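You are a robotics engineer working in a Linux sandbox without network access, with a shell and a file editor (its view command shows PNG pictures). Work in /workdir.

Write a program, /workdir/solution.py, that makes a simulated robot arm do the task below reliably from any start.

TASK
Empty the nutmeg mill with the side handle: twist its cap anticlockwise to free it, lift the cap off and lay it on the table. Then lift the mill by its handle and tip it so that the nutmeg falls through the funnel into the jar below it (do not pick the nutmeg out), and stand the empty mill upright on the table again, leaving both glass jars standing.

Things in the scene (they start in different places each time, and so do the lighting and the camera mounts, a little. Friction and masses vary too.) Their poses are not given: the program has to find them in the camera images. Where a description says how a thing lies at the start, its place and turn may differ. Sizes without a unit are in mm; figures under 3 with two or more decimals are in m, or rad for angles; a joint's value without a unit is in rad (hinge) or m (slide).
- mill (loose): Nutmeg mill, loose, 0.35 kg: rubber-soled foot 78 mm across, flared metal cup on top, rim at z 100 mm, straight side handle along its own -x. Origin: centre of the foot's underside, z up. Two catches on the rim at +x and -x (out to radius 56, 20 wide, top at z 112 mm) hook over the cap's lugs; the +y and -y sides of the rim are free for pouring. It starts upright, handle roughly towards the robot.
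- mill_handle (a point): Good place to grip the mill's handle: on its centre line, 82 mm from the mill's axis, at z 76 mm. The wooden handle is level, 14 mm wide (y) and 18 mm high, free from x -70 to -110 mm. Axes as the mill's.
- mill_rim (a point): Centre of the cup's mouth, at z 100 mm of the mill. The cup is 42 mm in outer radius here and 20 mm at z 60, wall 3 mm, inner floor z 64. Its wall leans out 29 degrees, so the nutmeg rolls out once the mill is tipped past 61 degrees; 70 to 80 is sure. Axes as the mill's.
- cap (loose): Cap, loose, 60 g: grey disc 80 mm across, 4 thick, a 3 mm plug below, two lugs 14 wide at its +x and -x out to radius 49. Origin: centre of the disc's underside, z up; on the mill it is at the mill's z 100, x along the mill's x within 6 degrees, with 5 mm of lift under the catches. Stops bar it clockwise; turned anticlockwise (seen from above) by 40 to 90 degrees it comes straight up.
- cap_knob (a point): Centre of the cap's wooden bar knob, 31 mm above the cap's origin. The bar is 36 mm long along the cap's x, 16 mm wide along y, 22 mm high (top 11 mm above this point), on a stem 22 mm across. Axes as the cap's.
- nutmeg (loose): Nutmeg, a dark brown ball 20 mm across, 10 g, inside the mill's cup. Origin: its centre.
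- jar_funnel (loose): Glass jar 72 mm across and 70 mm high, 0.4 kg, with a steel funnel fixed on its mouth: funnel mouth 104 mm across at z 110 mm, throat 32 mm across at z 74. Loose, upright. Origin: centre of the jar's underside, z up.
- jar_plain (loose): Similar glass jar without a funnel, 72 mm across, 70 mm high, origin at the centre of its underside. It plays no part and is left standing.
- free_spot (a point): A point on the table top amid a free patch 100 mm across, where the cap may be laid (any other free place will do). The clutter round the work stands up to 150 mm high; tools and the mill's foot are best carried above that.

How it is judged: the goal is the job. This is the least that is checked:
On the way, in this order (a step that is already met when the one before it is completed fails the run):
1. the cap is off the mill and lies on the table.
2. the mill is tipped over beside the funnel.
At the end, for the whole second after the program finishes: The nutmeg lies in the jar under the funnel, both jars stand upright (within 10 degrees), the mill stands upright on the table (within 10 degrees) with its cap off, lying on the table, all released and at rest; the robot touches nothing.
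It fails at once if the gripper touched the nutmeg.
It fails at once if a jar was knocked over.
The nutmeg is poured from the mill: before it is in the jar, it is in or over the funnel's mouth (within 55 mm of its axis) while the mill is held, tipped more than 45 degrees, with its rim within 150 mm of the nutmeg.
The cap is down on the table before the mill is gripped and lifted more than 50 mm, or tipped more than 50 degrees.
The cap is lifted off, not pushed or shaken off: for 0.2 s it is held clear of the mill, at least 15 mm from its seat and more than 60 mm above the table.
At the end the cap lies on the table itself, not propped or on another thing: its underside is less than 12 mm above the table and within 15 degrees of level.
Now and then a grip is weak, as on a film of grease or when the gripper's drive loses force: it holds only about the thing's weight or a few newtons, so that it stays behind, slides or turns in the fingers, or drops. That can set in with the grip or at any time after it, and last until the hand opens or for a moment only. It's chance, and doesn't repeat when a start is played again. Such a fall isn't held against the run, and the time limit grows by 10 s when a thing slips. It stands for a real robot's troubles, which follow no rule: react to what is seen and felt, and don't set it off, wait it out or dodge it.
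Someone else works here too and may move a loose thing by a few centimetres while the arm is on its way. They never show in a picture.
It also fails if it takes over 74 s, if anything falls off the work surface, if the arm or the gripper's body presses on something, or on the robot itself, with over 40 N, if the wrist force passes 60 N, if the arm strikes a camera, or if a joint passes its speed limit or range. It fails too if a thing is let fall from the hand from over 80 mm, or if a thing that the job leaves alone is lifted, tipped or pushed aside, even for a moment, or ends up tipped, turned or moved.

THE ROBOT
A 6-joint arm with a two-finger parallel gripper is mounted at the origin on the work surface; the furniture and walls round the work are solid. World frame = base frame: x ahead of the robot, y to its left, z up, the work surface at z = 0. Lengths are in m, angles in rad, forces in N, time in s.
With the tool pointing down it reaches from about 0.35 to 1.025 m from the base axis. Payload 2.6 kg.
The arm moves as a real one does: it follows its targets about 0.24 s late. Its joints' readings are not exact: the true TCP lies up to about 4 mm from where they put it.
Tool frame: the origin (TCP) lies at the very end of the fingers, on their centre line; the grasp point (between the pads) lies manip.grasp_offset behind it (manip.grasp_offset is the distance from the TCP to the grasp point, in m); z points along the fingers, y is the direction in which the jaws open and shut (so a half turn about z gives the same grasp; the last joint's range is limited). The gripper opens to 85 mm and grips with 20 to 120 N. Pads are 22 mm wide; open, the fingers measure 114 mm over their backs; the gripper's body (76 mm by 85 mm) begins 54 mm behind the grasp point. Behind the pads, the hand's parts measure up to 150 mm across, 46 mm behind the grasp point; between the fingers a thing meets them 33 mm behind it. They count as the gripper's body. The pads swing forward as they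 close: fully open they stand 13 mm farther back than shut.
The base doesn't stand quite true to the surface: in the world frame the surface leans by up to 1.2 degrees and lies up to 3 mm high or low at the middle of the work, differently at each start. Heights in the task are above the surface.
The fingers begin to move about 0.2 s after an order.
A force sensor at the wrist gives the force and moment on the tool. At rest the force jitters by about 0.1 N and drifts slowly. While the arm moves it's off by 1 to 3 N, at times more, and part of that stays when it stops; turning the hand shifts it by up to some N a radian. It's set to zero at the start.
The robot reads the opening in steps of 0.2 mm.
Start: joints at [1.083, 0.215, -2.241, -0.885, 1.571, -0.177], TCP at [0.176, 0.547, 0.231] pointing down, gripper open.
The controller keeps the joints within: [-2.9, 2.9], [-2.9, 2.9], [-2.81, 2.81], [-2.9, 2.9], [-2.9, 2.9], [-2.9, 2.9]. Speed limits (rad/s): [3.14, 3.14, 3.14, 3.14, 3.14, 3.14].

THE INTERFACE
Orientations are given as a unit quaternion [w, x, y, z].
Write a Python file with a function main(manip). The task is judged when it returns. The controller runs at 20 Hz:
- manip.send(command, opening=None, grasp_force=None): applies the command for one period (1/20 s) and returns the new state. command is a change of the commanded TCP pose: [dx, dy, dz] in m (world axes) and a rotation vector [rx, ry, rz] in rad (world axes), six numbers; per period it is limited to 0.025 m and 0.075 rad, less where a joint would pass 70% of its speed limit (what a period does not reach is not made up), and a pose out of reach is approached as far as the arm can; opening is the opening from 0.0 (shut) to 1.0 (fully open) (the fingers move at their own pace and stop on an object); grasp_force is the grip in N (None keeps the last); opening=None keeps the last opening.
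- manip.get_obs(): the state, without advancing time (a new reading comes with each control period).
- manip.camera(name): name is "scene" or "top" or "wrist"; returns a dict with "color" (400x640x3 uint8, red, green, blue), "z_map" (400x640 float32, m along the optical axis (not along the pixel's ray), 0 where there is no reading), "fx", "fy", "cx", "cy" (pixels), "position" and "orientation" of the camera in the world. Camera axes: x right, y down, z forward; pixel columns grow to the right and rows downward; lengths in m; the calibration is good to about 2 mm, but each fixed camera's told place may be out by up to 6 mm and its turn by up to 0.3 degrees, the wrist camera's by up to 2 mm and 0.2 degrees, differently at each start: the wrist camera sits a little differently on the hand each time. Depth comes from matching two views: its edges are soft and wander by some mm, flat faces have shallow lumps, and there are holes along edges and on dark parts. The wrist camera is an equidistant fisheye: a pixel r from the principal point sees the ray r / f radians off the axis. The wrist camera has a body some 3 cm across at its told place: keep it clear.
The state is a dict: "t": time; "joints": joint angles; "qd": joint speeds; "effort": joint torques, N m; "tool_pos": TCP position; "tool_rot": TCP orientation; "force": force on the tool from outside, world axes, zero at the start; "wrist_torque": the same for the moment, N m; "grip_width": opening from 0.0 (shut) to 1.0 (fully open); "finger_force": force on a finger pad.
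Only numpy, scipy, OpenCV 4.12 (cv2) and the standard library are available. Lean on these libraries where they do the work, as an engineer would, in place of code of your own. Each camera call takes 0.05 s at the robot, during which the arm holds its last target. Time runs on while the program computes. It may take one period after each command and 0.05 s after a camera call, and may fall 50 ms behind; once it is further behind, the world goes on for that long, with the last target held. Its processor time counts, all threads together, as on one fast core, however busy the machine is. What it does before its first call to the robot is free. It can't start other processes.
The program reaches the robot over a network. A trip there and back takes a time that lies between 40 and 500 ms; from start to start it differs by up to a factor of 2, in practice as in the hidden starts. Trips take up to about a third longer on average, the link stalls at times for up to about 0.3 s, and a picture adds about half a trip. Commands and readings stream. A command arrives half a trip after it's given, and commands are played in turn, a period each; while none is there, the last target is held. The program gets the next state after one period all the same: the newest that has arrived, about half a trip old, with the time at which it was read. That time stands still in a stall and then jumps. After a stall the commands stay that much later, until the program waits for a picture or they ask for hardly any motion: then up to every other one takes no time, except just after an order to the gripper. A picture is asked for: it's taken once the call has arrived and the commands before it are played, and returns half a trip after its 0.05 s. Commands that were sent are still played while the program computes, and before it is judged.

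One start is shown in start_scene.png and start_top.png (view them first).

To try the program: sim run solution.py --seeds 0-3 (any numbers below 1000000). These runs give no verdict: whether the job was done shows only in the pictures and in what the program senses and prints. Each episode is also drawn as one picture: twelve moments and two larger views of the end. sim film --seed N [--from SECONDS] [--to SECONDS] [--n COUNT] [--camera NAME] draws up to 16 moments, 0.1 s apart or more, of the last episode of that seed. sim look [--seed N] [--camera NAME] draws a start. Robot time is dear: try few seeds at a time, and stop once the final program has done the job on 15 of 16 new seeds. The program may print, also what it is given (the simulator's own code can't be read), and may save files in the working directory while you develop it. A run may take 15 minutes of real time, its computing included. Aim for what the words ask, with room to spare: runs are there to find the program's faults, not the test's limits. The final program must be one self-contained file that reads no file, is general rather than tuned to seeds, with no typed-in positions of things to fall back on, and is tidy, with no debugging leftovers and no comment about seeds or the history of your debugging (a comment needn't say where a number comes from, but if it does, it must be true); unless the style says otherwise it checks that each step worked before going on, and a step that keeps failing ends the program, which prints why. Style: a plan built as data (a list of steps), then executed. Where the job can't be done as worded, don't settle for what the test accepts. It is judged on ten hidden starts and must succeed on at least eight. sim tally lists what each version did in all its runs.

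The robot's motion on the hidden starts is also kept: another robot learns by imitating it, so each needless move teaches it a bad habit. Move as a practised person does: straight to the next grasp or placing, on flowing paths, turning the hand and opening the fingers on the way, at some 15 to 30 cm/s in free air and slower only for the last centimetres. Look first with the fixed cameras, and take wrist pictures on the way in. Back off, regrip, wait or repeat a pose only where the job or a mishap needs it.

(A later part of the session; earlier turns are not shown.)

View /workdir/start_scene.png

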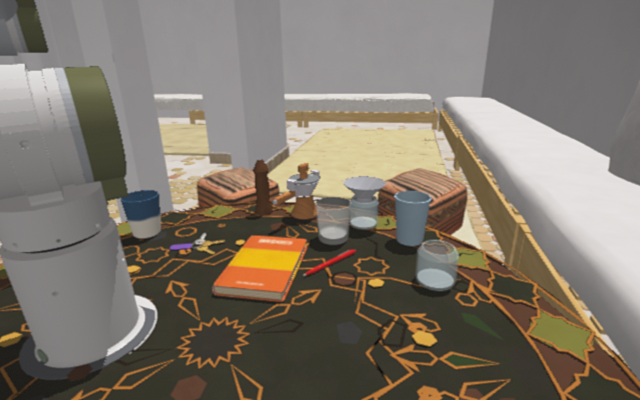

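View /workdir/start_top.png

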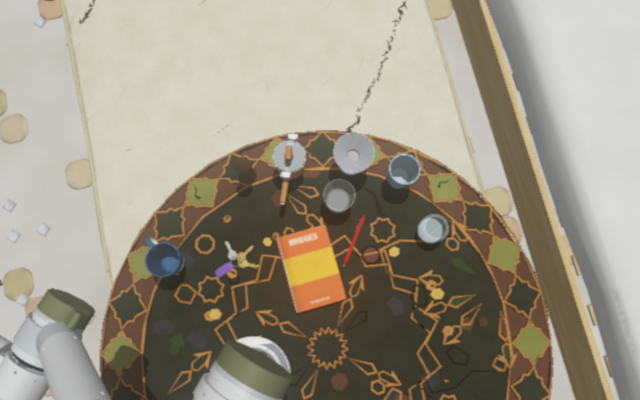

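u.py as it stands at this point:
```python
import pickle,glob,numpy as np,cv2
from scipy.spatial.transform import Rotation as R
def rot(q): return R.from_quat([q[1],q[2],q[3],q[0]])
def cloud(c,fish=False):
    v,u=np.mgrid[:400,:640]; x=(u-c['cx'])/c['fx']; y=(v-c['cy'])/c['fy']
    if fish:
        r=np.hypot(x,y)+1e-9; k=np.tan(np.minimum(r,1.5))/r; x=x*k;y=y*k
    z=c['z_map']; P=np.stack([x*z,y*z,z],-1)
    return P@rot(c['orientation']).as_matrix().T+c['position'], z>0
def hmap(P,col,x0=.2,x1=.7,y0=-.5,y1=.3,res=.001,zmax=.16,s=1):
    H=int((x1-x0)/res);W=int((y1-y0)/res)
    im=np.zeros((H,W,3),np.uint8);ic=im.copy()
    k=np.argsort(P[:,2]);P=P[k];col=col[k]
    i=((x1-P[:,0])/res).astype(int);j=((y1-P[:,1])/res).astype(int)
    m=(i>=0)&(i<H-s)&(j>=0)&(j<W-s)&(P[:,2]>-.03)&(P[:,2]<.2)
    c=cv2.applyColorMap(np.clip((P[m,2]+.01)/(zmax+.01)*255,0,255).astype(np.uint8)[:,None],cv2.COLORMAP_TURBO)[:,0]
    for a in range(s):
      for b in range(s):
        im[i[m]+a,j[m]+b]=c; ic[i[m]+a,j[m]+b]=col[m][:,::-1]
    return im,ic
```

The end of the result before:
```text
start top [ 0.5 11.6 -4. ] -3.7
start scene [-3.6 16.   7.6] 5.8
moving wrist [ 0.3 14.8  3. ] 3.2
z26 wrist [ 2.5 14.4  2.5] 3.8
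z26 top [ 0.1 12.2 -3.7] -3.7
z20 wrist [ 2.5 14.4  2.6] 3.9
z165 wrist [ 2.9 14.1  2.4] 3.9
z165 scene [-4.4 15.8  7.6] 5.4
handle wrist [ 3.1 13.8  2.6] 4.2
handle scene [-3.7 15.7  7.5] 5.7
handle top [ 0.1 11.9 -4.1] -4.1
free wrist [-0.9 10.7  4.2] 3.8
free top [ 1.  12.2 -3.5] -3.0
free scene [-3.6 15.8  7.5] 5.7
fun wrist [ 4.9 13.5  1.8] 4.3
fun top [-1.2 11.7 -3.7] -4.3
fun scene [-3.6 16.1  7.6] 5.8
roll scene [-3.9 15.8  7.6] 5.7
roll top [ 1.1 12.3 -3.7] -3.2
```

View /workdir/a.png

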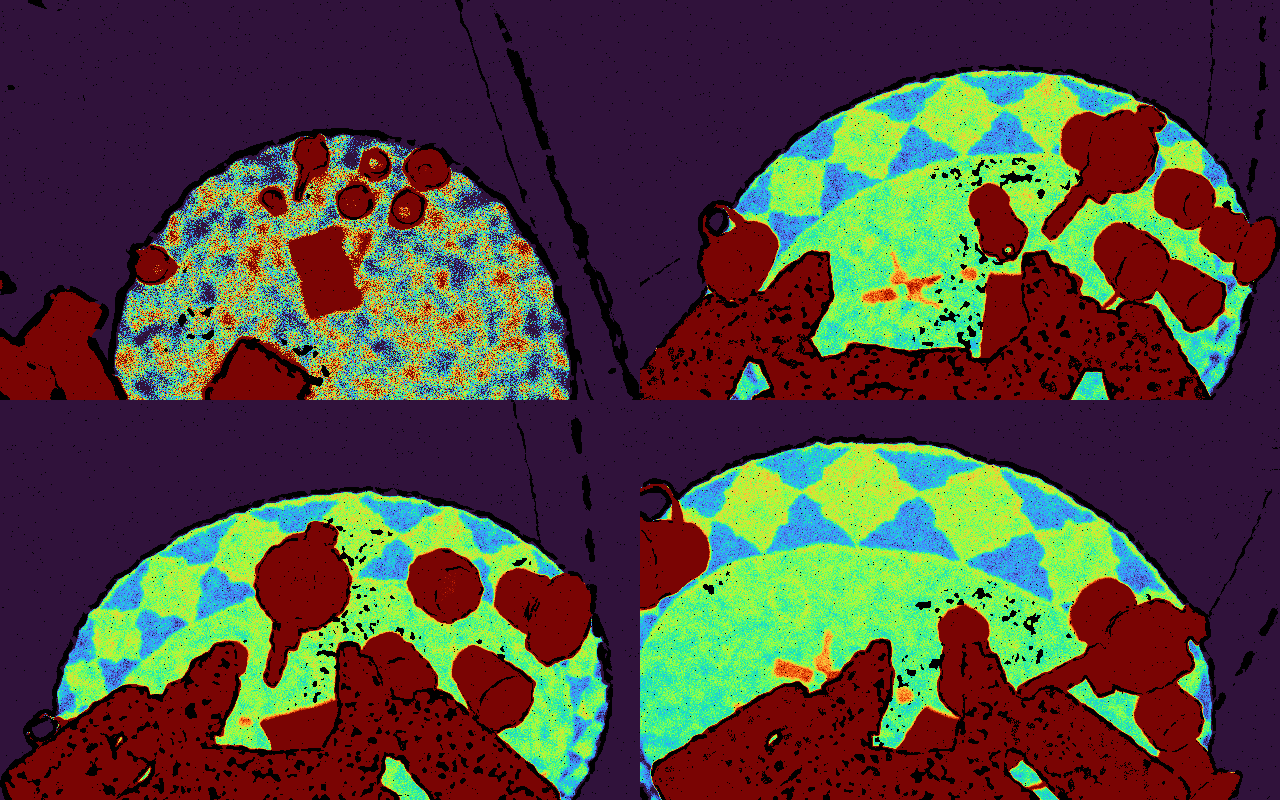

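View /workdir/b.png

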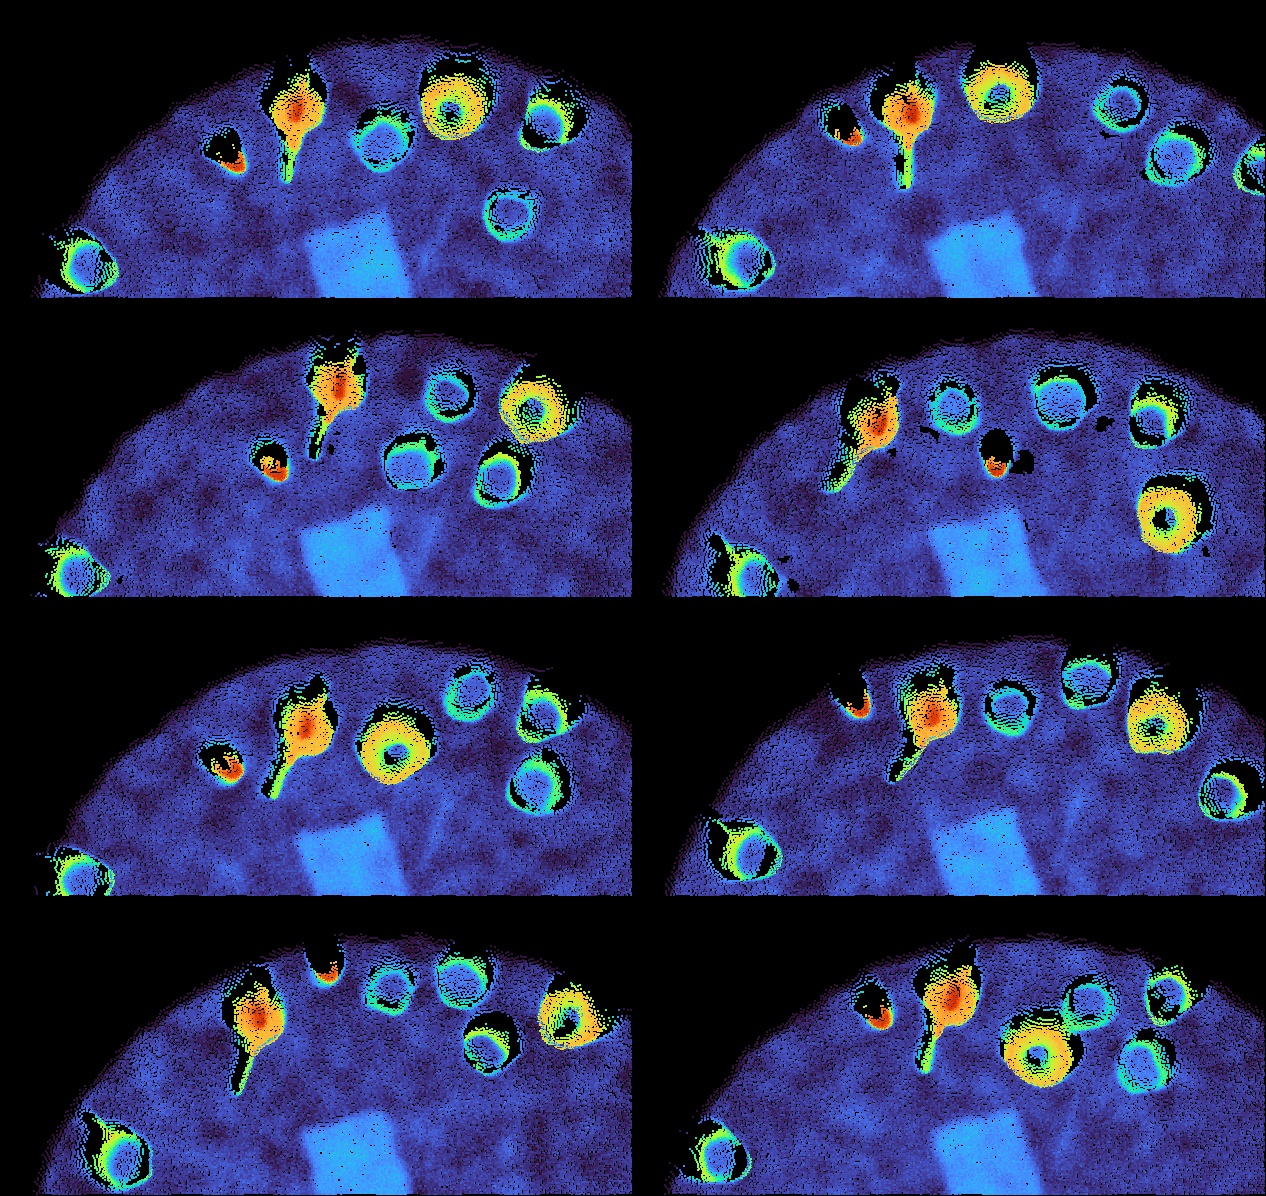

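```bash
cd /workdir; cat > solution.py <<'E'
"""Uncap the nutmeg mill, pour the nutmeg through the funnel, stand the mill down again.

All work is done in the table frame: the world frame leant so that z = 0 is the table top.
A pose is [x, y, z, yaw, roll, pitch]; with all angles zero the tool points straight down
with its x (the wrist camera's side) ahead.  A grip is [x, z, pitch]: the TCP's place and
lean in the held thing's own frame.  The job itself is the list PLAN at the end of the file.
"""
from collections import deque, namedtuple
from itertools import product

import cv2
import numpy as np
from scipy.optimize import least_squares
from scipy.spatial import cKDTree
from scipy.spatial.transform import Rotation

# The robot.
PERIOD = 0.05
START_JOINTS = (1.083, 0.215, -2.241, -0.885, 1.571, -0.177)
SHOULDER, OFFSET, UPPER_ARM, FOREARM, WRIST_LINK, TOOL = 0.3252, 0.1015, 0.4438, 0.374, 0.2344, 0.2381
JOINT_RANGE = np.array([2.85, 2.85, 2.79, 2.85, 2.85, 2.85])
STROKE = 0.085
FAST, CARRY, NEAR, SLOW = 0.28, 0.22, 0.12, 0.05     # m/s
TURN_RATE, JOINT_RATE = 1.1, 1.3                     # rad/s

# The things.
SEAT_Z, KNOB_TOP, KNOB_WIDTH, PLUG = 0.100, 0.042, 0.016, 0.003
HANDLE_TOP, HANDLE_WIDTH = 0.085, 0.014
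LIP_RADIUS = 0.041
Cone = namedtuple("Cone", "low high radius slope")   # inner wall; the radius is that at the top
CUP = Cone(0.064, 0.100, 0.039, 0.55)
FUNNEL = Cone(0.074, 0.110, 0.052, 1.0)

# What a thing looks like from above: rings of (lowest z, highest z, inner r, outer r, weight).
CAPPED_RINGS = ((0.090, 0.118, 0.020, 0.038, 0.6), (0.122, 0.160, 0.0, 0.012, 0.4),
                (0.090, 0.160, 0.050, 0.062, -0.5))
CUP_RINGS = ((0.082, 0.108, 0.030, 0.040, 0.5), (0.056, 0.086, 0.0, 0.026, 0.5),
             (0.090, 0.160, 0.0, 0.020, -0.5), (0.056, 0.108, 0.048, 0.058, -0.4))
FUNNEL_RINGS = ((0.088, 0.120, 0.036, 0.048, 0.5), (0.066, 0.100, 0.018, 0.034, 0.5),
                (0.098, 0.160, 0.0, 0.020, -0.8))

# The way the job is done.
CAP_GRIP = np.array([0.0, 0.025, 0.0])
CAP_OPENING, HANDLE_OPENING = 0.44, 0.34
CAP_FORCE, HANDLE_FORCE = 25.0, 110.0
TWIST = np.radians(64)
CARRY_TIP, SPILL_TIP, POUR_TIP = np.radians([38, 61, 80])
HEADROOM, SIDEROOM = 0.018, 0.016
BUMP_FORCE = 9.0
ATTEMPTS = 3


class StepFailed(Exception):
    """A step did not work; `resume` names the step to go on from (None: it cannot be mended)."""

    def __init__(self, why, resume=None):
        super().__init__(why)
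        self.resume = resume


# ---------------------------------------------------------------------------- geometry

def from_quat(q):
    return Rotation.from_quat(q, scalar_first=True)


def wrap(angle):
    return (angle + np.pi) % (2 * np.pi) - np.pi


def attitude(poses):
    """The tool's rotation at one pose or at many."""
    return Rotation.from_euler("ZXY", np.asarray(poses)[..., 3:]) * Rotation.from_euler("x", np.pi)


def place(poses, points):
    """Tool-frame points as they lie at each pose: shape (poses, points, 3)."""
    poses = np.atleast_2d(poses)
    return points @ attitude(poses).as_matrix().transpose(0, 2, 1) + poses[:, None, :3]


def raised(pose, by):
    return pose + [0, 0, by, 0, 0, 0]


def holding(grip, xy, z, yaw, roll=0.0):
    """The tool's pose when the thing held by `grip` has its origin at (xy, z)."""
    arm = Rotation.from_euler("ZX", [yaw, roll]).apply([grip[0], 0, grip[1]])
    return np.r_[np.r_[xy, z] + arm, yaw, roll, grip[2]]


def in_tool(grip, points):
    """A held thing's points in the tool frame."""
    return attitude([0, 0, 0, 0, 0, grip[2]]).apply(points - [grip[0], 0, grip[1]], inverse=True)


def in_thing(grip, points):
    """Tool-frame points in the held thing's frame."""
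    return attitude([0, 0, 0, 0, 0, grip[2]]).apply(points) + [grip[0], 0, grip[1]]


def ring(radius, z, count=16):
    angle = np.linspace(0, 2 * np.pi, count, endpoint=False)
    return np.c_[radius * np.cos(angle), radius * np.sin(angle), np.full(count, z)]


def block(xs, ys, zs):
    return np.array(list(product(xs, ys, zs)), float)


def hand_shape(opening):
    """Points on the outside of the hand, its camera and the wrist, in the tool frame."""
    gap = opening * STROKE / 2
    back = np.arange(0, 0.116, 0.0082)
    reach = np.interp(back, [0, 0.037, 0.048, 0.055, 0.075, 0.092, 0.105, 0.115],
                      [gap + 0.010, gap + 0.012, gap + 0.020, gap + 0.030,
                       0.051 + 0.35 * gap, 0.063 + 0.15 * gap, 0.067, 0.062])
    fingers = [block([-0.012, 0, 0.012], [-y, y], [-b]) for b, y in zip(back, reach)]
    links = block([-0.020, 0.020], [-gap - 0.014, gap + 0.014], [-0.052, -0.062])
    body = [ring(0.042, -b, 12) for b in (0.075, 0.10, 0.13, 0.16, 0.19)]
    wrist = [ring(0.056, -b, 12) for b in (0.22, 0.25, 0.28, 0.31)]
    camera = block([0.052, 0.089], [-0.006, 0.030], [-0.125, -0.160])
    return np.vstack([*fingers, links, *body, *wrist, camera])


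CAP_SHAPE = np.vstack([ring(0.049, -PLUG, 20), ring(0.025, -PLUG, 8), [[0, 0, -PLUG]]])
CUP_SHAPE = np.vstack([ring(0.042, 0.100, 20), ring(0.031, 0.080), ring(0.020, 0.060, 8),
                       block([-0.056, 0.056], [-0.012, 0, 0.012], [0.092, 0.102, 0.112])])
MILL_SHAPE = np.vstack([CUP_SHAPE, ring(0.039, 0, 20), ring(0.020, 0, 8), [[0, 0, 0]],
                        ring(0.038, 0.012), ring(0.030, 0.035),
                        block(np.arange(-0.114, -0.03, 0.016), [-0.007, 0.007], [0.067])])


def on_cap(points):
    """Which of these cap-frame points belong to the cap."""
    return (np.hypot(points[:, 0], points[:, 1]) < 0.056) & (points[:, 2] > -0.028) & (points[:, 2] < 0.06)


def on_mill(points):
    """Which of these mill-frame points belong to the mill."""
    x, y, z = points.T
    handle = (x > -0.128) & (x < 0.068) & (abs(y) < 0.021)
    return ((np.hypot(x, y) < 0.054) | handle) & (z > -0.005) & (z < 0.155)


def forward_kinematics(q):
    base = Rotation.from_euler("z", q[0])
    link = base * Rotation.from_euler("y", q[1] - q[2] + q[3] - np.pi / 2)
    tool = link * Rotation.from_euler("XZ", [q[4] + np.pi / 2, q[5]])
    ahead = UPPER_ARM * np.sin(q[1]) + FOREARM * np.sin(q[1] - q[2])
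    up = SHOULDER + UPPER_ARM * np.cos(q[1]) + FOREARM * np.cos(q[1] - q[2])
    return base.apply([ahead, OFFSET, up]) + link.apply([WRIST_LINK, 0, 0]) + tool.apply([0, 0, TOOL]), tool


def inverse_kinematics(poses):
    """Joint angles for each pose, and whether the arm can take it with room to spare."""
    poses = np.atleast_2d(poses)
    tool = attitude(poses).as_matrix()
    centre = poses[:, :3] - TOOL * tool[:, :, 2]
    radial = np.sqrt(np.maximum(centre[:, 0] ** 2 + centre[:, 1] ** 2 - OFFSET ** 2, 1e-6))
    q1 = np.arctan2(centre[:, 1], centre[:, 0]) - np.arctan2(OFFSET, radial)
    local = Rotation.from_rotvec(np.outer(-q1, [0, 0, 1])).as_matrix() @ tool
    q5 = np.arccos(np.clip(-local[:, 1, 2], -1, 1))
    q6 = np.arctan2(-local[:, 1, 0], -local[:, 1, 1])
    dip = np.arctan2(-local[:, 0, 2], -local[:, 2, 2])
    ahead = radial - WRIST_LINK * np.cos(dip)
    up = centre[:, 2] - SHOULDER + WRIST_LINK * np.sin(dip)
    cosine = (ahead ** 2 + up ** 2 - UPPER_ARM ** 2 - FOREARM ** 2) / (2 * UPPER_ARM * FOREARM)
    elbow = np.arccos(np.clip(cosine, -1, 1))
    q2 = np.arctan2(ahead, up) - np.arctan2(FOREARM * np.sin(elbow), UPPER_ARM + FOREARM * np.cos(elbow))
    q = np.c_[q1, q2, -elbow, dip + np.pi / 2 - q2 - elbow, q5, q6]
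    off_base = (ahead > 0.16) | (up > 0.16)
    return q, (abs(q) < JOINT_RANGE).all(1) & (cosine < 0.95) & (np.sin(q5) > 0.4) & off_base & (up > -0.10)


def arch(heights):
    """The lowest profile without dips that is nowhere under `heights`."""
    index = np.arange(len(heights))
    out = np.array(heights, float)
    for a, b in product(index, index):
        if b > a + 1:
            out[a:b] = np.maximum(out[a:b], heights[a] + (heights[b] - heights[a]) * (index[a:b] - a) / (b - a))
    return out


# ---------------------------------------------------------------------------- motion

class Arm:
    """Streams poses to the robot through a smoothing window, so that moves flow into each other."""

    WINDOW = np.hanning(9)[1:-1] / np.hanning(9).sum()

    def __init__(self, manip):
        self.manip = manip
        self.state = manip.get_obs()
        self.sent = forward_kinematics(START_JOINTS)
        self.opening, self.force = None, None
        self.set_lean(Rotation.identity())

    def set_lean(self, lean):
        """Fix the table frame's lean; `level` is the table top's height along its normal."""
        self.lean, self.level = lean, 0.0
        self.hold(self.to_pose(*self.sent))

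    def to_pose(self, position, rotation):
        turn = self.lean.inv() * rotation * Rotation.from_euler("x", np.pi)
        return np.r_[self.lean.apply(position, inverse=True) - [0, 0, self.level], turn.as_euler("ZXY")]

    def hold(self, pose):
        self.recent = deque([raised(pose, self.level)] * len(self.WINDOW), len(self.WINDOW))

    @property
    def goal(self):
        """Where the last move ends."""
        return raised(self.recent[-1], -self.level)

    @property
    def pose(self):
        """Where the tool was last seen to be."""
        return self.to_pose(self.state["tool_pos"], from_quat(self.state["tool_rot"]))

    @property
    def gap(self):
        return self.state["grip_width"] * STROKE

    @property
    def load(self):
        return np.array(self.state["force"])

    def tick(self, pose=None):
        self.recent.append(self.recent[-1] if pose is None else raised(pose, self.level))
        smooth = self.WINDOW @ np.array(self.recent)
        position, rotation = self.lean.apply(smooth[:3]), self.lean * attitude(smooth)
        change = np.r_[position - self.sent[0], (rotation * self.sent[1].inv()).as_rotvec()]
        self.state = self.manip.send(change, opening=self.opening, grasp_force=self.force)
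        self.sent = position, rotation

    def move(self, poses, speed, turn_rate=TURN_RATE, watch=None):
        """Run through the poses without stopping at the end.  `watch` is called every period."""
        path = np.vstack([self.goal, poses])
        step, joints = np.diff(path, axis=0), np.diff(inverse_kinematics(path)[0], axis=0)
        spans = np.max([np.linalg.norm(step[:, :3], axis=1) / speed,
                        np.linalg.norm(step[:, 3:], axis=1) / turn_rate,
                        abs(joints).max(1) / JOINT_RATE], axis=0)
        times = np.r_[0, np.cumsum(spans + 1e-9)]
        for t in np.linspace(0, times[-1], max(1, round(times[-1] / PERIOD)) + 1)[1:]:
            self.tick(np.array([np.interp(t, times, column) for column in path.T]))
            if watch:
                watch()

    def wait(self, seconds, watch=None, until=None):
        for _ in range(round(seconds / PERIOD)):
            if until and until():
                return
            self.tick()
            if watch:
                watch()

    def arrive(self, within=0.002, watch=None):
        """Let the arm catch up with the last move."""
        def there():
            error = self.pose - self.goal
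            return np.linalg.norm(error[:3]) < within and abs(wrap(error[3:])).max() < 15 * within
        self.wait(1.0, watch, there)

    def halt(self):
        """Drop what is left of the move and stay where the tool was last seen."""
        self.recent.extend([raised(self.pose, self.level)] * 4)

    def bump_watch(self, resume):
        """A watch that halts the arm and fails the step if the tool runs into something."""
        rest = self.load

        def watch():
            if np.linalg.norm(self.load - rest) > BUMP_FORCE:
                self.halt()
                raise StepFailed("the hand met something on the way down", resume)
        return watch

    def close(self, force):
        """Shut the fingers until they stand still; returns the gap."""
        self.opening, self.force = 0.0, force
        gaps = deque([self.gap], 3)
        wide = self.gap - 0.003

        def shut():
            gaps.append(self.gap)
            return gaps[0] < wide and gaps[0] - gaps[-1] < 0.0005
        self.wait(2.0, until=shut)
        return self.gap

    def release(self, opening):
        self.opening = opening
        self.wait(2.0, until=lambda: self.gap > opening * STROKE - 0.007)


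# ---------------------------------------------------------------------------- seeing

CELL = 0.004
GRID_ORIGIN, GRID_SHAPE = np.array([-0.1, -0.8]), (260, 400)


def cells(points):
    index = ((points[..., :2] - GRID_ORIGIN) / CELL).astype(int)
    return np.clip(index[..., 0], 0, GRID_SHAPE[0] - 1), np.clip(index[..., 1], 0, GRID_SHAPE[1] - 1)


def centres(rows, columns):
    return (np.c_[rows, columns] + 0.5) * CELL + GRID_ORIGIN


def occupancy(points):
    grid = np.zeros(GRID_SHAPE, np.uint8)
    grid[cells(points)] = 1
    return grid


def disc(radius, hole=0.0):
    steps = np.arange(-int(radius / CELL), int(radius / CELL) + 1) * CELL
    distance = np.hypot(*np.meshgrid(steps, steps))
    return ((distance <= radius + 1e-9) & (distance >= hole)).astype(np.uint8)


def distance_to(mask):
    return cv2.distanceTransform((mask == 0).astype(np.uint8), cv2.DIST_L2, 5) * CELL


class View:
    """One depth picture as points whose z is the height above the table that it shows."""

    rays = {}

    def __init__(self, arm, name):
        shot = arm.manip.camera(name)
        arm.state = arm.manip.get_obs()
        self.shot, self.fisheye = shot, name == "wrist"
        self.step = 2 if self.fisheye else 1
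        self.origin = arm.lean.apply(shot["position"], inverse=True)
        self.axes = (arm.lean.inv() * from_quat(shot["orientation"])).as_matrix()
        self.depth = cv2.medianBlur(shot["z_map"], 3)[::self.step, ::self.step].copy()
        if name not in self.rays:
            self.rays[name] = self.pixel_rays()
        self.local = self.rays[name] * self.depth[..., None]
        self.image = self.local @ self.axes.T.astype(np.float32) + self.origin.astype(np.float32)
        self.valid = self.depth > 0
        self.plane = self.fit_table(arm.level)
        self.image[..., 2] -= self.table_z(self.image)
        near = np.ones((3, 3), np.uint8)
        spread = cv2.dilate(self.depth, near) - cv2.erode(np.where(self.valid, self.depth, np.float32(9)), near)
        self.sharp = self.valid & (spread < 0.008 + 0.025 * self.depth)

    def pixel_rays(self):
        rows, columns = np.indices(self.depth.shape) * self.step
        x, y = (columns - self.shot["cx"]) / self.shot["fx"], (rows - self.shot["cy"]) / self.shot["fy"]
        if self.fisheye:
            angle = np.hypot(x, y) + 1e-9
            x, y = x * np.tan(angle) / angle, y * np.tan(angle) / angle
        return np.dstack([x, y, np.ones_like(x)]).astype(np.float32)

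    def fit_table(self, level):
        points = self.image[::3, ::3][self.valid[::3, ::3]].astype(float)
        points = points[np.hypot(points[:, 0], points[:, 1]) < 1.0]
        design, plane = np.c_[points[:, :2], np.ones(len(points))], np.array([0, 0, level])
        for band in (0.02, 0.01, 0.006, 0.004):
            flat = abs(design @ plane - points[:, 2]) < band
            if flat.sum() < 600:
                return np.array([0, 0, level])
            plane = np.linalg.lstsq(design[flat], points[flat, 2], rcond=None)[0]
        return plane

    def table_z(self, points):
        return points[..., 0] * self.plane[0] + points[..., 1] * self.plane[1] + self.plane[2]

    def standing(self, mask):
        """The masked points that lie between the table and the top of the tallest clutter."""
        return self.image[mask & (self.image[..., 2] > 0.015) & (self.image[..., 2] < 0.175)].astype(float)

    def sees_past(self, points):
        """Which of these points the wrist camera looks right through."""
        local = (points + np.outer(self.table_z(points), [0, 0, 1]) - self.origin) @ self.axes
        off_axis = np.hypot(local[:, 0], local[:, 1]) + 1e-9
        scale = self.shot["fx"] * np.arctan2(off_axis, local[:, 2]) / off_axis
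        column = np.rint((local[:, 0] * scale + self.shot["cx"]) / self.step).astype(int)
        row = np.rint((local[:, 1] * scale + self.shot["cy"]) / self.step).astype(int)
        nearest = np.pad(cv2.erode(self.depth, np.ones((3, 3), np.uint8)), 1)
        seen = nearest[np.clip(row + 1, 0, nearest.shape[0] - 1), np.clip(column + 1, 0, nearest.shape[1] - 1)]
        return (seen > 0) & (seen > local[:, 2] + 0.008)


class Clutter:
    """What stands on the table: begun from the fixed cameras, corrected by each wrist picture."""

    def __init__(self, top, scene):
        flat = occupancy(top.image[top.valid & (abs(top.image[..., 2]) < 0.008)])
        outlines = cv2.findContours(cv2.morphologyEx(flat, cv2.MORPH_OPEN, disc(CELL)),
                                    cv2.RETR_EXTERNAL, cv2.CHAIN_APPROX_SIMPLE)[0]
        table = cv2.fillConvexPoly(np.zeros_like(flat), cv2.convexHull(max(outlines, key=cv2.contourArea)), 1)
        self.to_edge = distance_to(1 - table)
        above, aside = top.standing(top.valid), scene.standing(scene.sharp)
        aside = aside[distance_to(occupancy(above))[cells(aside)] < 0.012]
        self.rough, self.fine = self.thin(np.vstack([above, aside])), np.zeros((0, 3))
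        self.flat_things = np.zeros(GRID_SHAPE, np.uint8)
        self.inspected = np.zeros(GRID_SHAPE, np.uint8)
        self.rebuild()

    @staticmethod
    def thin(points):
        key = np.floor(points / 0.003).astype(np.int64) @ [1 << 24, 1 << 12, 1]
        return points[np.unique(key, return_index=True)[1]]

    def rebuild(self):
        points = np.vstack([self.rough, self.fine])
        self.heights = np.zeros(GRID_SHAPE, np.float32)
        np.maximum.at(self.heights, cells(points), points[:, 2].astype(np.float32))
        self.padded = cv2.dilate(self.heights, disc(SIDEROOM))

    def update(self, view, mask):
        new = self.thin(view.standing(mask))
        self.fine = self.thin(np.vstack([new, self.fine[~view.sees_past(self.fine)]]))
        self.rough = self.rough[~view.sees_past(self.rough)]
        if len(new):
            self.rough = self.rough[cKDTree(new).query(self.rough, distance_upper_bound=0.018)[0] > 0.018]
        height = cv2.medianBlur(np.ascontiguousarray(view.image[..., 2]), 3)
        close = mask & (abs(view.image[..., 2]) < 0.015) & (np.linalg.norm(view.local, axis=2) < 0.50)
        self.inspected |= occupancy(view.image[close])
        self.flat_things |= occupancy(view.image[close & (height > 0.003)])
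        self.rebuild()

    def remove(self, belongs, xy, z, yaw):
        """Take out a thing that the hand has got hold of."""
        def others(points):
            return points[~belongs(Rotation.from_euler("z", -yaw).apply(points - np.r_[xy, z]))]
        self.rough, self.fine = others(self.rough), others(self.fine)
        self.rebuild()

    def add(self, points):
        self.fine = np.vstack([self.fine, points])
        self.rebuild()

    def safe_height(self, poses, shape):
        """For each pose, the lowest z at which `shape` passes over everything."""
        points = place(poses, shape)
        return np.atleast_2d(poses)[:, 2] + (self.padded[cells(points)] + HEADROOM - points[..., 2]).max(1)

    def route(self, start, end, shape):
        """Poses from over `start` to over `end`, in an arch over whatever is between."""
        poses = np.linspace(start, end, int(np.linalg.norm((end - start)[:2]) / 0.02) + 4)
        poses[:, 2] = arch(np.maximum(poses[:, 2], self.safe_height(poses, shape)))
        return poses

    def clearance(self, poses, shape, ignore=None):
        """For each pose, the least room round `shape` as it comes straight down to that pose."""
        placed = place(poses, shape)
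        rows, columns = np.nonzero(self.heights)
        tops = np.c_[centres(rows, columns), self.heights[rows, columns]]
        tops = tops[np.linalg.norm(tops[:, :2] - placed[..., :2].mean((0, 1)), axis=1) < 0.25]
        if ignore:
            tops = tops[~ignore(tops)]
        columns = np.vstack([tops - [0, 0, drop] for drop in np.arange(0, 0.17, 0.008)])
        tree = cKDTree(columns[columns[:, 2] > 0], balanced_tree=False, compact_nodes=False)
        return np.minimum(tree.query(placed, distance_upper_bound=0.03)[0].min(1), 0.03)


def match_rings(points, rings, near=None, within=0.075):
    """The place where the points look most like `rings`, and how well they do (1 is perfect)."""
    score = np.zeros(GRID_SHAPE, np.float32)
    for low, high, inner, outer, weight in rings:
        kernel = disc(outer, inner).astype(np.float32)
        layer = occupancy(points[(points[:, 2] > low) & (points[:, 2] < high)])
        score += weight * cv2.filter2D(layer, cv2.CV_32F, kernel / kernel.sum())
    if near is not None:
        score[distance_to(occupancy(np.array([near]))) > within] = -1
    best = np.unravel_index(score.argmax(), GRID_SHAPE)
    return centres(*best)[0], score[best]


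def fit_cone(points, cone, xy):
    """Refine the axis of a hollow cone from the points on its wall."""
    points = points[(points[:, 2] > cone.low + 0.005) & (points[:, 2] < cone.high - 0.003)]
    radius = cone.radius - cone.slope * (cone.high - points[:, 2])
    for band in (0.010, 0.005):
        wall = abs(np.linalg.norm(points[:, :2] - xy, axis=1) - radius) < band
        if wall.sum() < 30:
            break
        xy = least_squares(lambda c: np.linalg.norm(points[wall, :2] - c, axis=1) - radius[wall],
                           xy, loss="soft_l1", f_scale=0.001, max_nfev=8).x
    return xy


def find_funnel(points, near=None, least=0.55):
    xy, score = match_rings(points, FUNNEL_RINGS, near)
    return fit_cone(points, FUNNEL, xy) if score > least else None


def find_handle(points, xy, lowest):
    """The yaw of the mill at `xy`, from its handle; None if no handle shows."""
    offset = points[:, :2] - xy
    reach = np.linalg.norm(offset, axis=1)
    offset = offset[(reach > 0.066) & (reach < 0.108) & (points[:, 2] > lowest) & (points[:, 2] < 0.095)]
    yaws = np.arctan2(xy[1], xy[0]) + np.radians(np.arange(-100, 101, 2))
    along = -offset @ np.array([np.cos(yaws), np.sin(yaws)])
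    across = -offset @ np.array([-np.sin(yaws), np.cos(yaws)])
    bar = (along > 0) & (abs(across) < 0.009)
    flanks = (along > 0) & (abs(across) > 0.014) & (abs(across) < 0.026)
    best = np.argmax(bar.sum(0) - 2 * flanks.sum(0))
    if bar[:, best].sum() < 15:
        return None
    bar = (along[:, best] > 0) & (abs(across[:, best]) < 0.013)
    return yaws[best] + np.percentile(across[bar, best] / along[bar, best], [5, 95]).mean()


def find_knob(points, xy, top, near_yaw):
    """Centre, yaw and top height of the cap's bar near `xy`; None if it is not there."""
    bar = points[(np.linalg.norm(points[:, :2] - xy, axis=1) < 0.028) & (abs(points[:, 2] - top) < 0.009)]
    if len(bar) < 40:
        return None
    axes = np.linalg.eigh(np.cov(bar[:, :2].T))[1]
    low, high = np.percentile(bar[:, :2] @ axes, [2, 98], axis=0)
    if not (0.008 < high[0] - low[0] < 0.024 and 0.026 < high[1] - low[1] < 0.044):
        return None
    yaw = near_yaw + wrap(2 * (np.arctan2(axes[1, 1], axes[0, 1]) - near_yaw)) / 2
    return axes @ (low + high) / 2, yaw, np.percentile(bar[:, 2], 75)
E
cat > t2.py <<'E'
from u import pickle,glob,cv2,np
import solution as S,time
class M:
    def __init__(s,d):s.d=d
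    def get_obs(s):return s.d['obs']
    def camera(s,n):return s.d[n]
def show(C):
    im=cv2.applyColorMap((C.heights/.16*255).clip(0,255).astype(np.uint8),cv2.COLORMAP_TURBO)
    im[(C.to_edge==0)&(C.heights==0)]=0;im[(C.inspected>0)&(C.heights==0)]=90;im[(C.flat_things>0)&(C.heights==0)]=255
    return cv2.resize(im[70:205,50:310][::-1,::-1],None,fx=3,fy=3,interpolation=0)
if __name__=='__main__':
  ims=[]
  for f in sorted(glob.glob('data/s_*')):
    d=pickle.load(open(f,'rb'));a=S.Arm(M(d));t=time.time()
    top,sc=S.View(a,'top'),S.View(a,'scene');t1=time.time();C=S.Clutter(top,sc);t2=time.time()
    P=top.standing(top.valid);m,s=S.match_rings(P,S.CAPPED_RINGS);f,s2=S.match_rings(P,S.FUNNEL_RINGS);f2=S.find_funnel(P)
    Q=sc.standing(sc.sharp);g,s3=S.match_rings(Q,S.FUNNEL_RINGS,f2);g2=S.fit_cone(Q,S.FUNNEL,g)
    P2=P[np.linalg.norm(P[:,:2]-f2,axis=1)>.06];P3=P[np.linalg.norm(P[:,:2]-m,axis=1)>.06]
    print(m.round(3),round(s,2),round(S.match_rings(P3,S.CAPPED_RINGS)[1],2),round(S.find_handle(P,m,.04),2),'fun',f2.round(3),round(s2,2),round(S.match_rings(P2,S.FUNNEL_RINGS)[1],2),'scene',(g-f2).round(3),(g2-f2).round(3),round(s3,2),np.round([t1-t,t2-t1,time.time()-t2],3))
    ims.append(show(C))
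  cv2.imwrite('a.png',np.vstack([np.hstack(ims[i:i+2]) for i in(0,2,4,6)]))
  log,pics=pickle.load(open('data/ex.pkl','rb'));d={'obs':pics[0][3],'top':pics[0][2],'scene':pics[1][2]};a=S.Arm(M(d))
  C=S.Clutter(S.View(a,'top'),S.View(a,'scene'));ims=[]
  for tag,n,c,o in pics:
    if n!='wrist':continue
    d['wrist']=c;d['obs']=o;t=time.time();v=S.View(a,'wrist');t1=time.time()
    T=S.from_quat(o['tool_rot']).apply((v.local@v.axes.T+v.origin).reshape(-1,3)-o['tool_pos'],inverse=True)
    h=((abs(T[:,0])<.03)&(abs(T[:,1])<.085)&(T[:,2]<.003)).reshape(v.depth.shape)
    mask=v.sharp&(cv2.dilate(h.astype(np.uint8),np.ones((7,7)))==0);t2=time.time()
    C.update(v,mask);t3=time.time();P=v.standing(mask);m,s=S.match_rings(P,S.CAPPED_RINGS)
    f,s2=S.match_rings(P,S.FUNNEL_RINGS)
    print(tag,m,round(s,2),S.find_knob(P,m,.142,0),S.find_handle(P,m,.078),'fun',S.fit_cone(P,S.FUNNEL,f).round(4),round(s2,2),np.round([t1-t,t2-t1,t3-t2,time.time()-t3],3));ims.append(show(C))
  cv2.imwrite('b.png',np.vstack([np.hstack(ims[i:i+2]) for i in(0,2,4)]))
  q=np.array([o['joints'] for _,_,o in log]);po=np.array([a.to_pose(o['tool_pos'],S.from_quat(o['tool_rot'])) for _,_,o in log])
  print(abs(S.inverse_kinematics(po)[0]-q).max(),S.forward_kinematics(q[-1])[0]-po[-1,:3])
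E
OMP_NUM_THREADS=1 python3 t2.py
```

View /workdir/a.png

View /workdir/b.png

```text
[ 0.534 -0.046] 0.83 0.37 -0.15 fun [ 0.533 -0.274] 0.93 0.27 scene [-0.003  0.004] [-0.011  0.004] 0.6 [0.083 0.016 0.483]
[ 0.53  -0.014] 0.86 0.33 -0.04 fun [ 0.553 -0.146] 0.91 0.29 scene [ 0.017 -0.012] [ 0.011 -0.012] 0.5 [0.036 0.014 0.499]
[ 0.562 -0.106] 0.82 0.39 -0.43 fun [ 0.529 -0.397] 0.94 0.24 scene [-0.003 -0.005] [-0.008 -0.002] 0.66 [0.055 0.014 0.488]
[0.51 0.03] 0.74 0.42 -0.61 fun [ 0.367 -0.393] 0.95 0.25 scene [-0.001 -0.001] [-0.009 -0.003] 0.8 [0.034 0.014 0.486]
[ 0.502 -0.058] 0.82 0.42 -0.49 fun [ 0.465 -0.192] 0.95 0.27 scene [ 0.005 -0.002] [-0.002 -0.001] 0.66 [0.048 0.014 0.487]
[ 0.522 -0.05 ] 0.88 0.43 -0.48 fun [ 0.509 -0.38 ] 0.9 0.27 scene [0.009 0.002] [ 0.002 -0.001] 0.64 [0.027 0.014 0.507]
[0.518 0.01 ] 0.89 0.36 -0.23 fun [ 0.516 -0.448] 0.86 0.26 scene [ 0.006 -0.006] [-0.    -0.009] 0.7 [0.044 0.02  0.611]
[ 0.546 -0.078] 0.9 0.36 -0.42 fun [ 0.457 -0.205] 0.96 0.27 scene [ 0.005 -0.005] [ 0.002 -0.008] 0.61 [0.04  0.022 0.527]
moving [ 0.558 -0.106] 0.73 (array([ 0.55986895, -0.10682657]), np.float64(-0.33185684097008306), np.float64(0.1442553997039795)) -0.31592203900918986 fun [ 0.5228 -0.3929] 0.68 [0.008 0.003 0.017 0.17 ]
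z26 [ 0.558 -0.11 ] 0.83 (array([ 0.56128861, -0.10917377]), np.float64(-0.19796151723828537), np.float64(0.1449018120765686)) -0.33254650009794356 fun [ 0.5263 -0.393 ] 0.8 [0.005 0.003 0.013 0.164]
z20 [ 0.562 -0.11 ] 0.82 (array([ 0.56081865, -0.10968465]), np.float64(-0.2635609421288878), np.float64(0.14490436017513275)) -0.30831572281899794 fun [ 0.5262 -0.3938] 0.81 [0.005 0.003 0.011 0.16 ]
z165 [ 0.558 -0.11 ] 0.82 (array([ 0.56102158, -0.10967062]), np.float64(-0.22669118731338678), np.float64(0.1448463499546051)) -0.31314605875786866 fun [ 0.5256 -0.3939] 0.76 [0.005 0.003 0.011 0.169]
handle [ 0.558 -0.11 ] 0.87 (array([ 0.55941738, -0.10996014]), np.float64(-0.20909392070850963), np.float64(0.14481796324253082)) -0.32012360856749594 fun [ 0.5259 -0.3928] 0.83 [0.005 0.004 0.013 0.165]
free [ 0.558 -0.106] 0.74 (array([ 0.56055009, -0.108152  ]), np.float64(-0.3670268526107794), np.float64(0.1437900885939598)) -0.319185243720143 fun [ 0.5246 -0.3955] 0.4 [0.005 0.003 0.012 0.164]
fun [ 0.558 -0.11 ] 0.83 (array([ 0.55951942, -0.11094734]), np.float64(-0.2758207498362051), np.float64(0.1446489654481411)) -0.310959580134011 fun [ 0.5248 -0.3927] 0.92 [0.006 0.003 0.011 0.165]
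0.000540977620137495 [-8.58954129e-05  4.98599350e-05 -6.06631259e-05]
```

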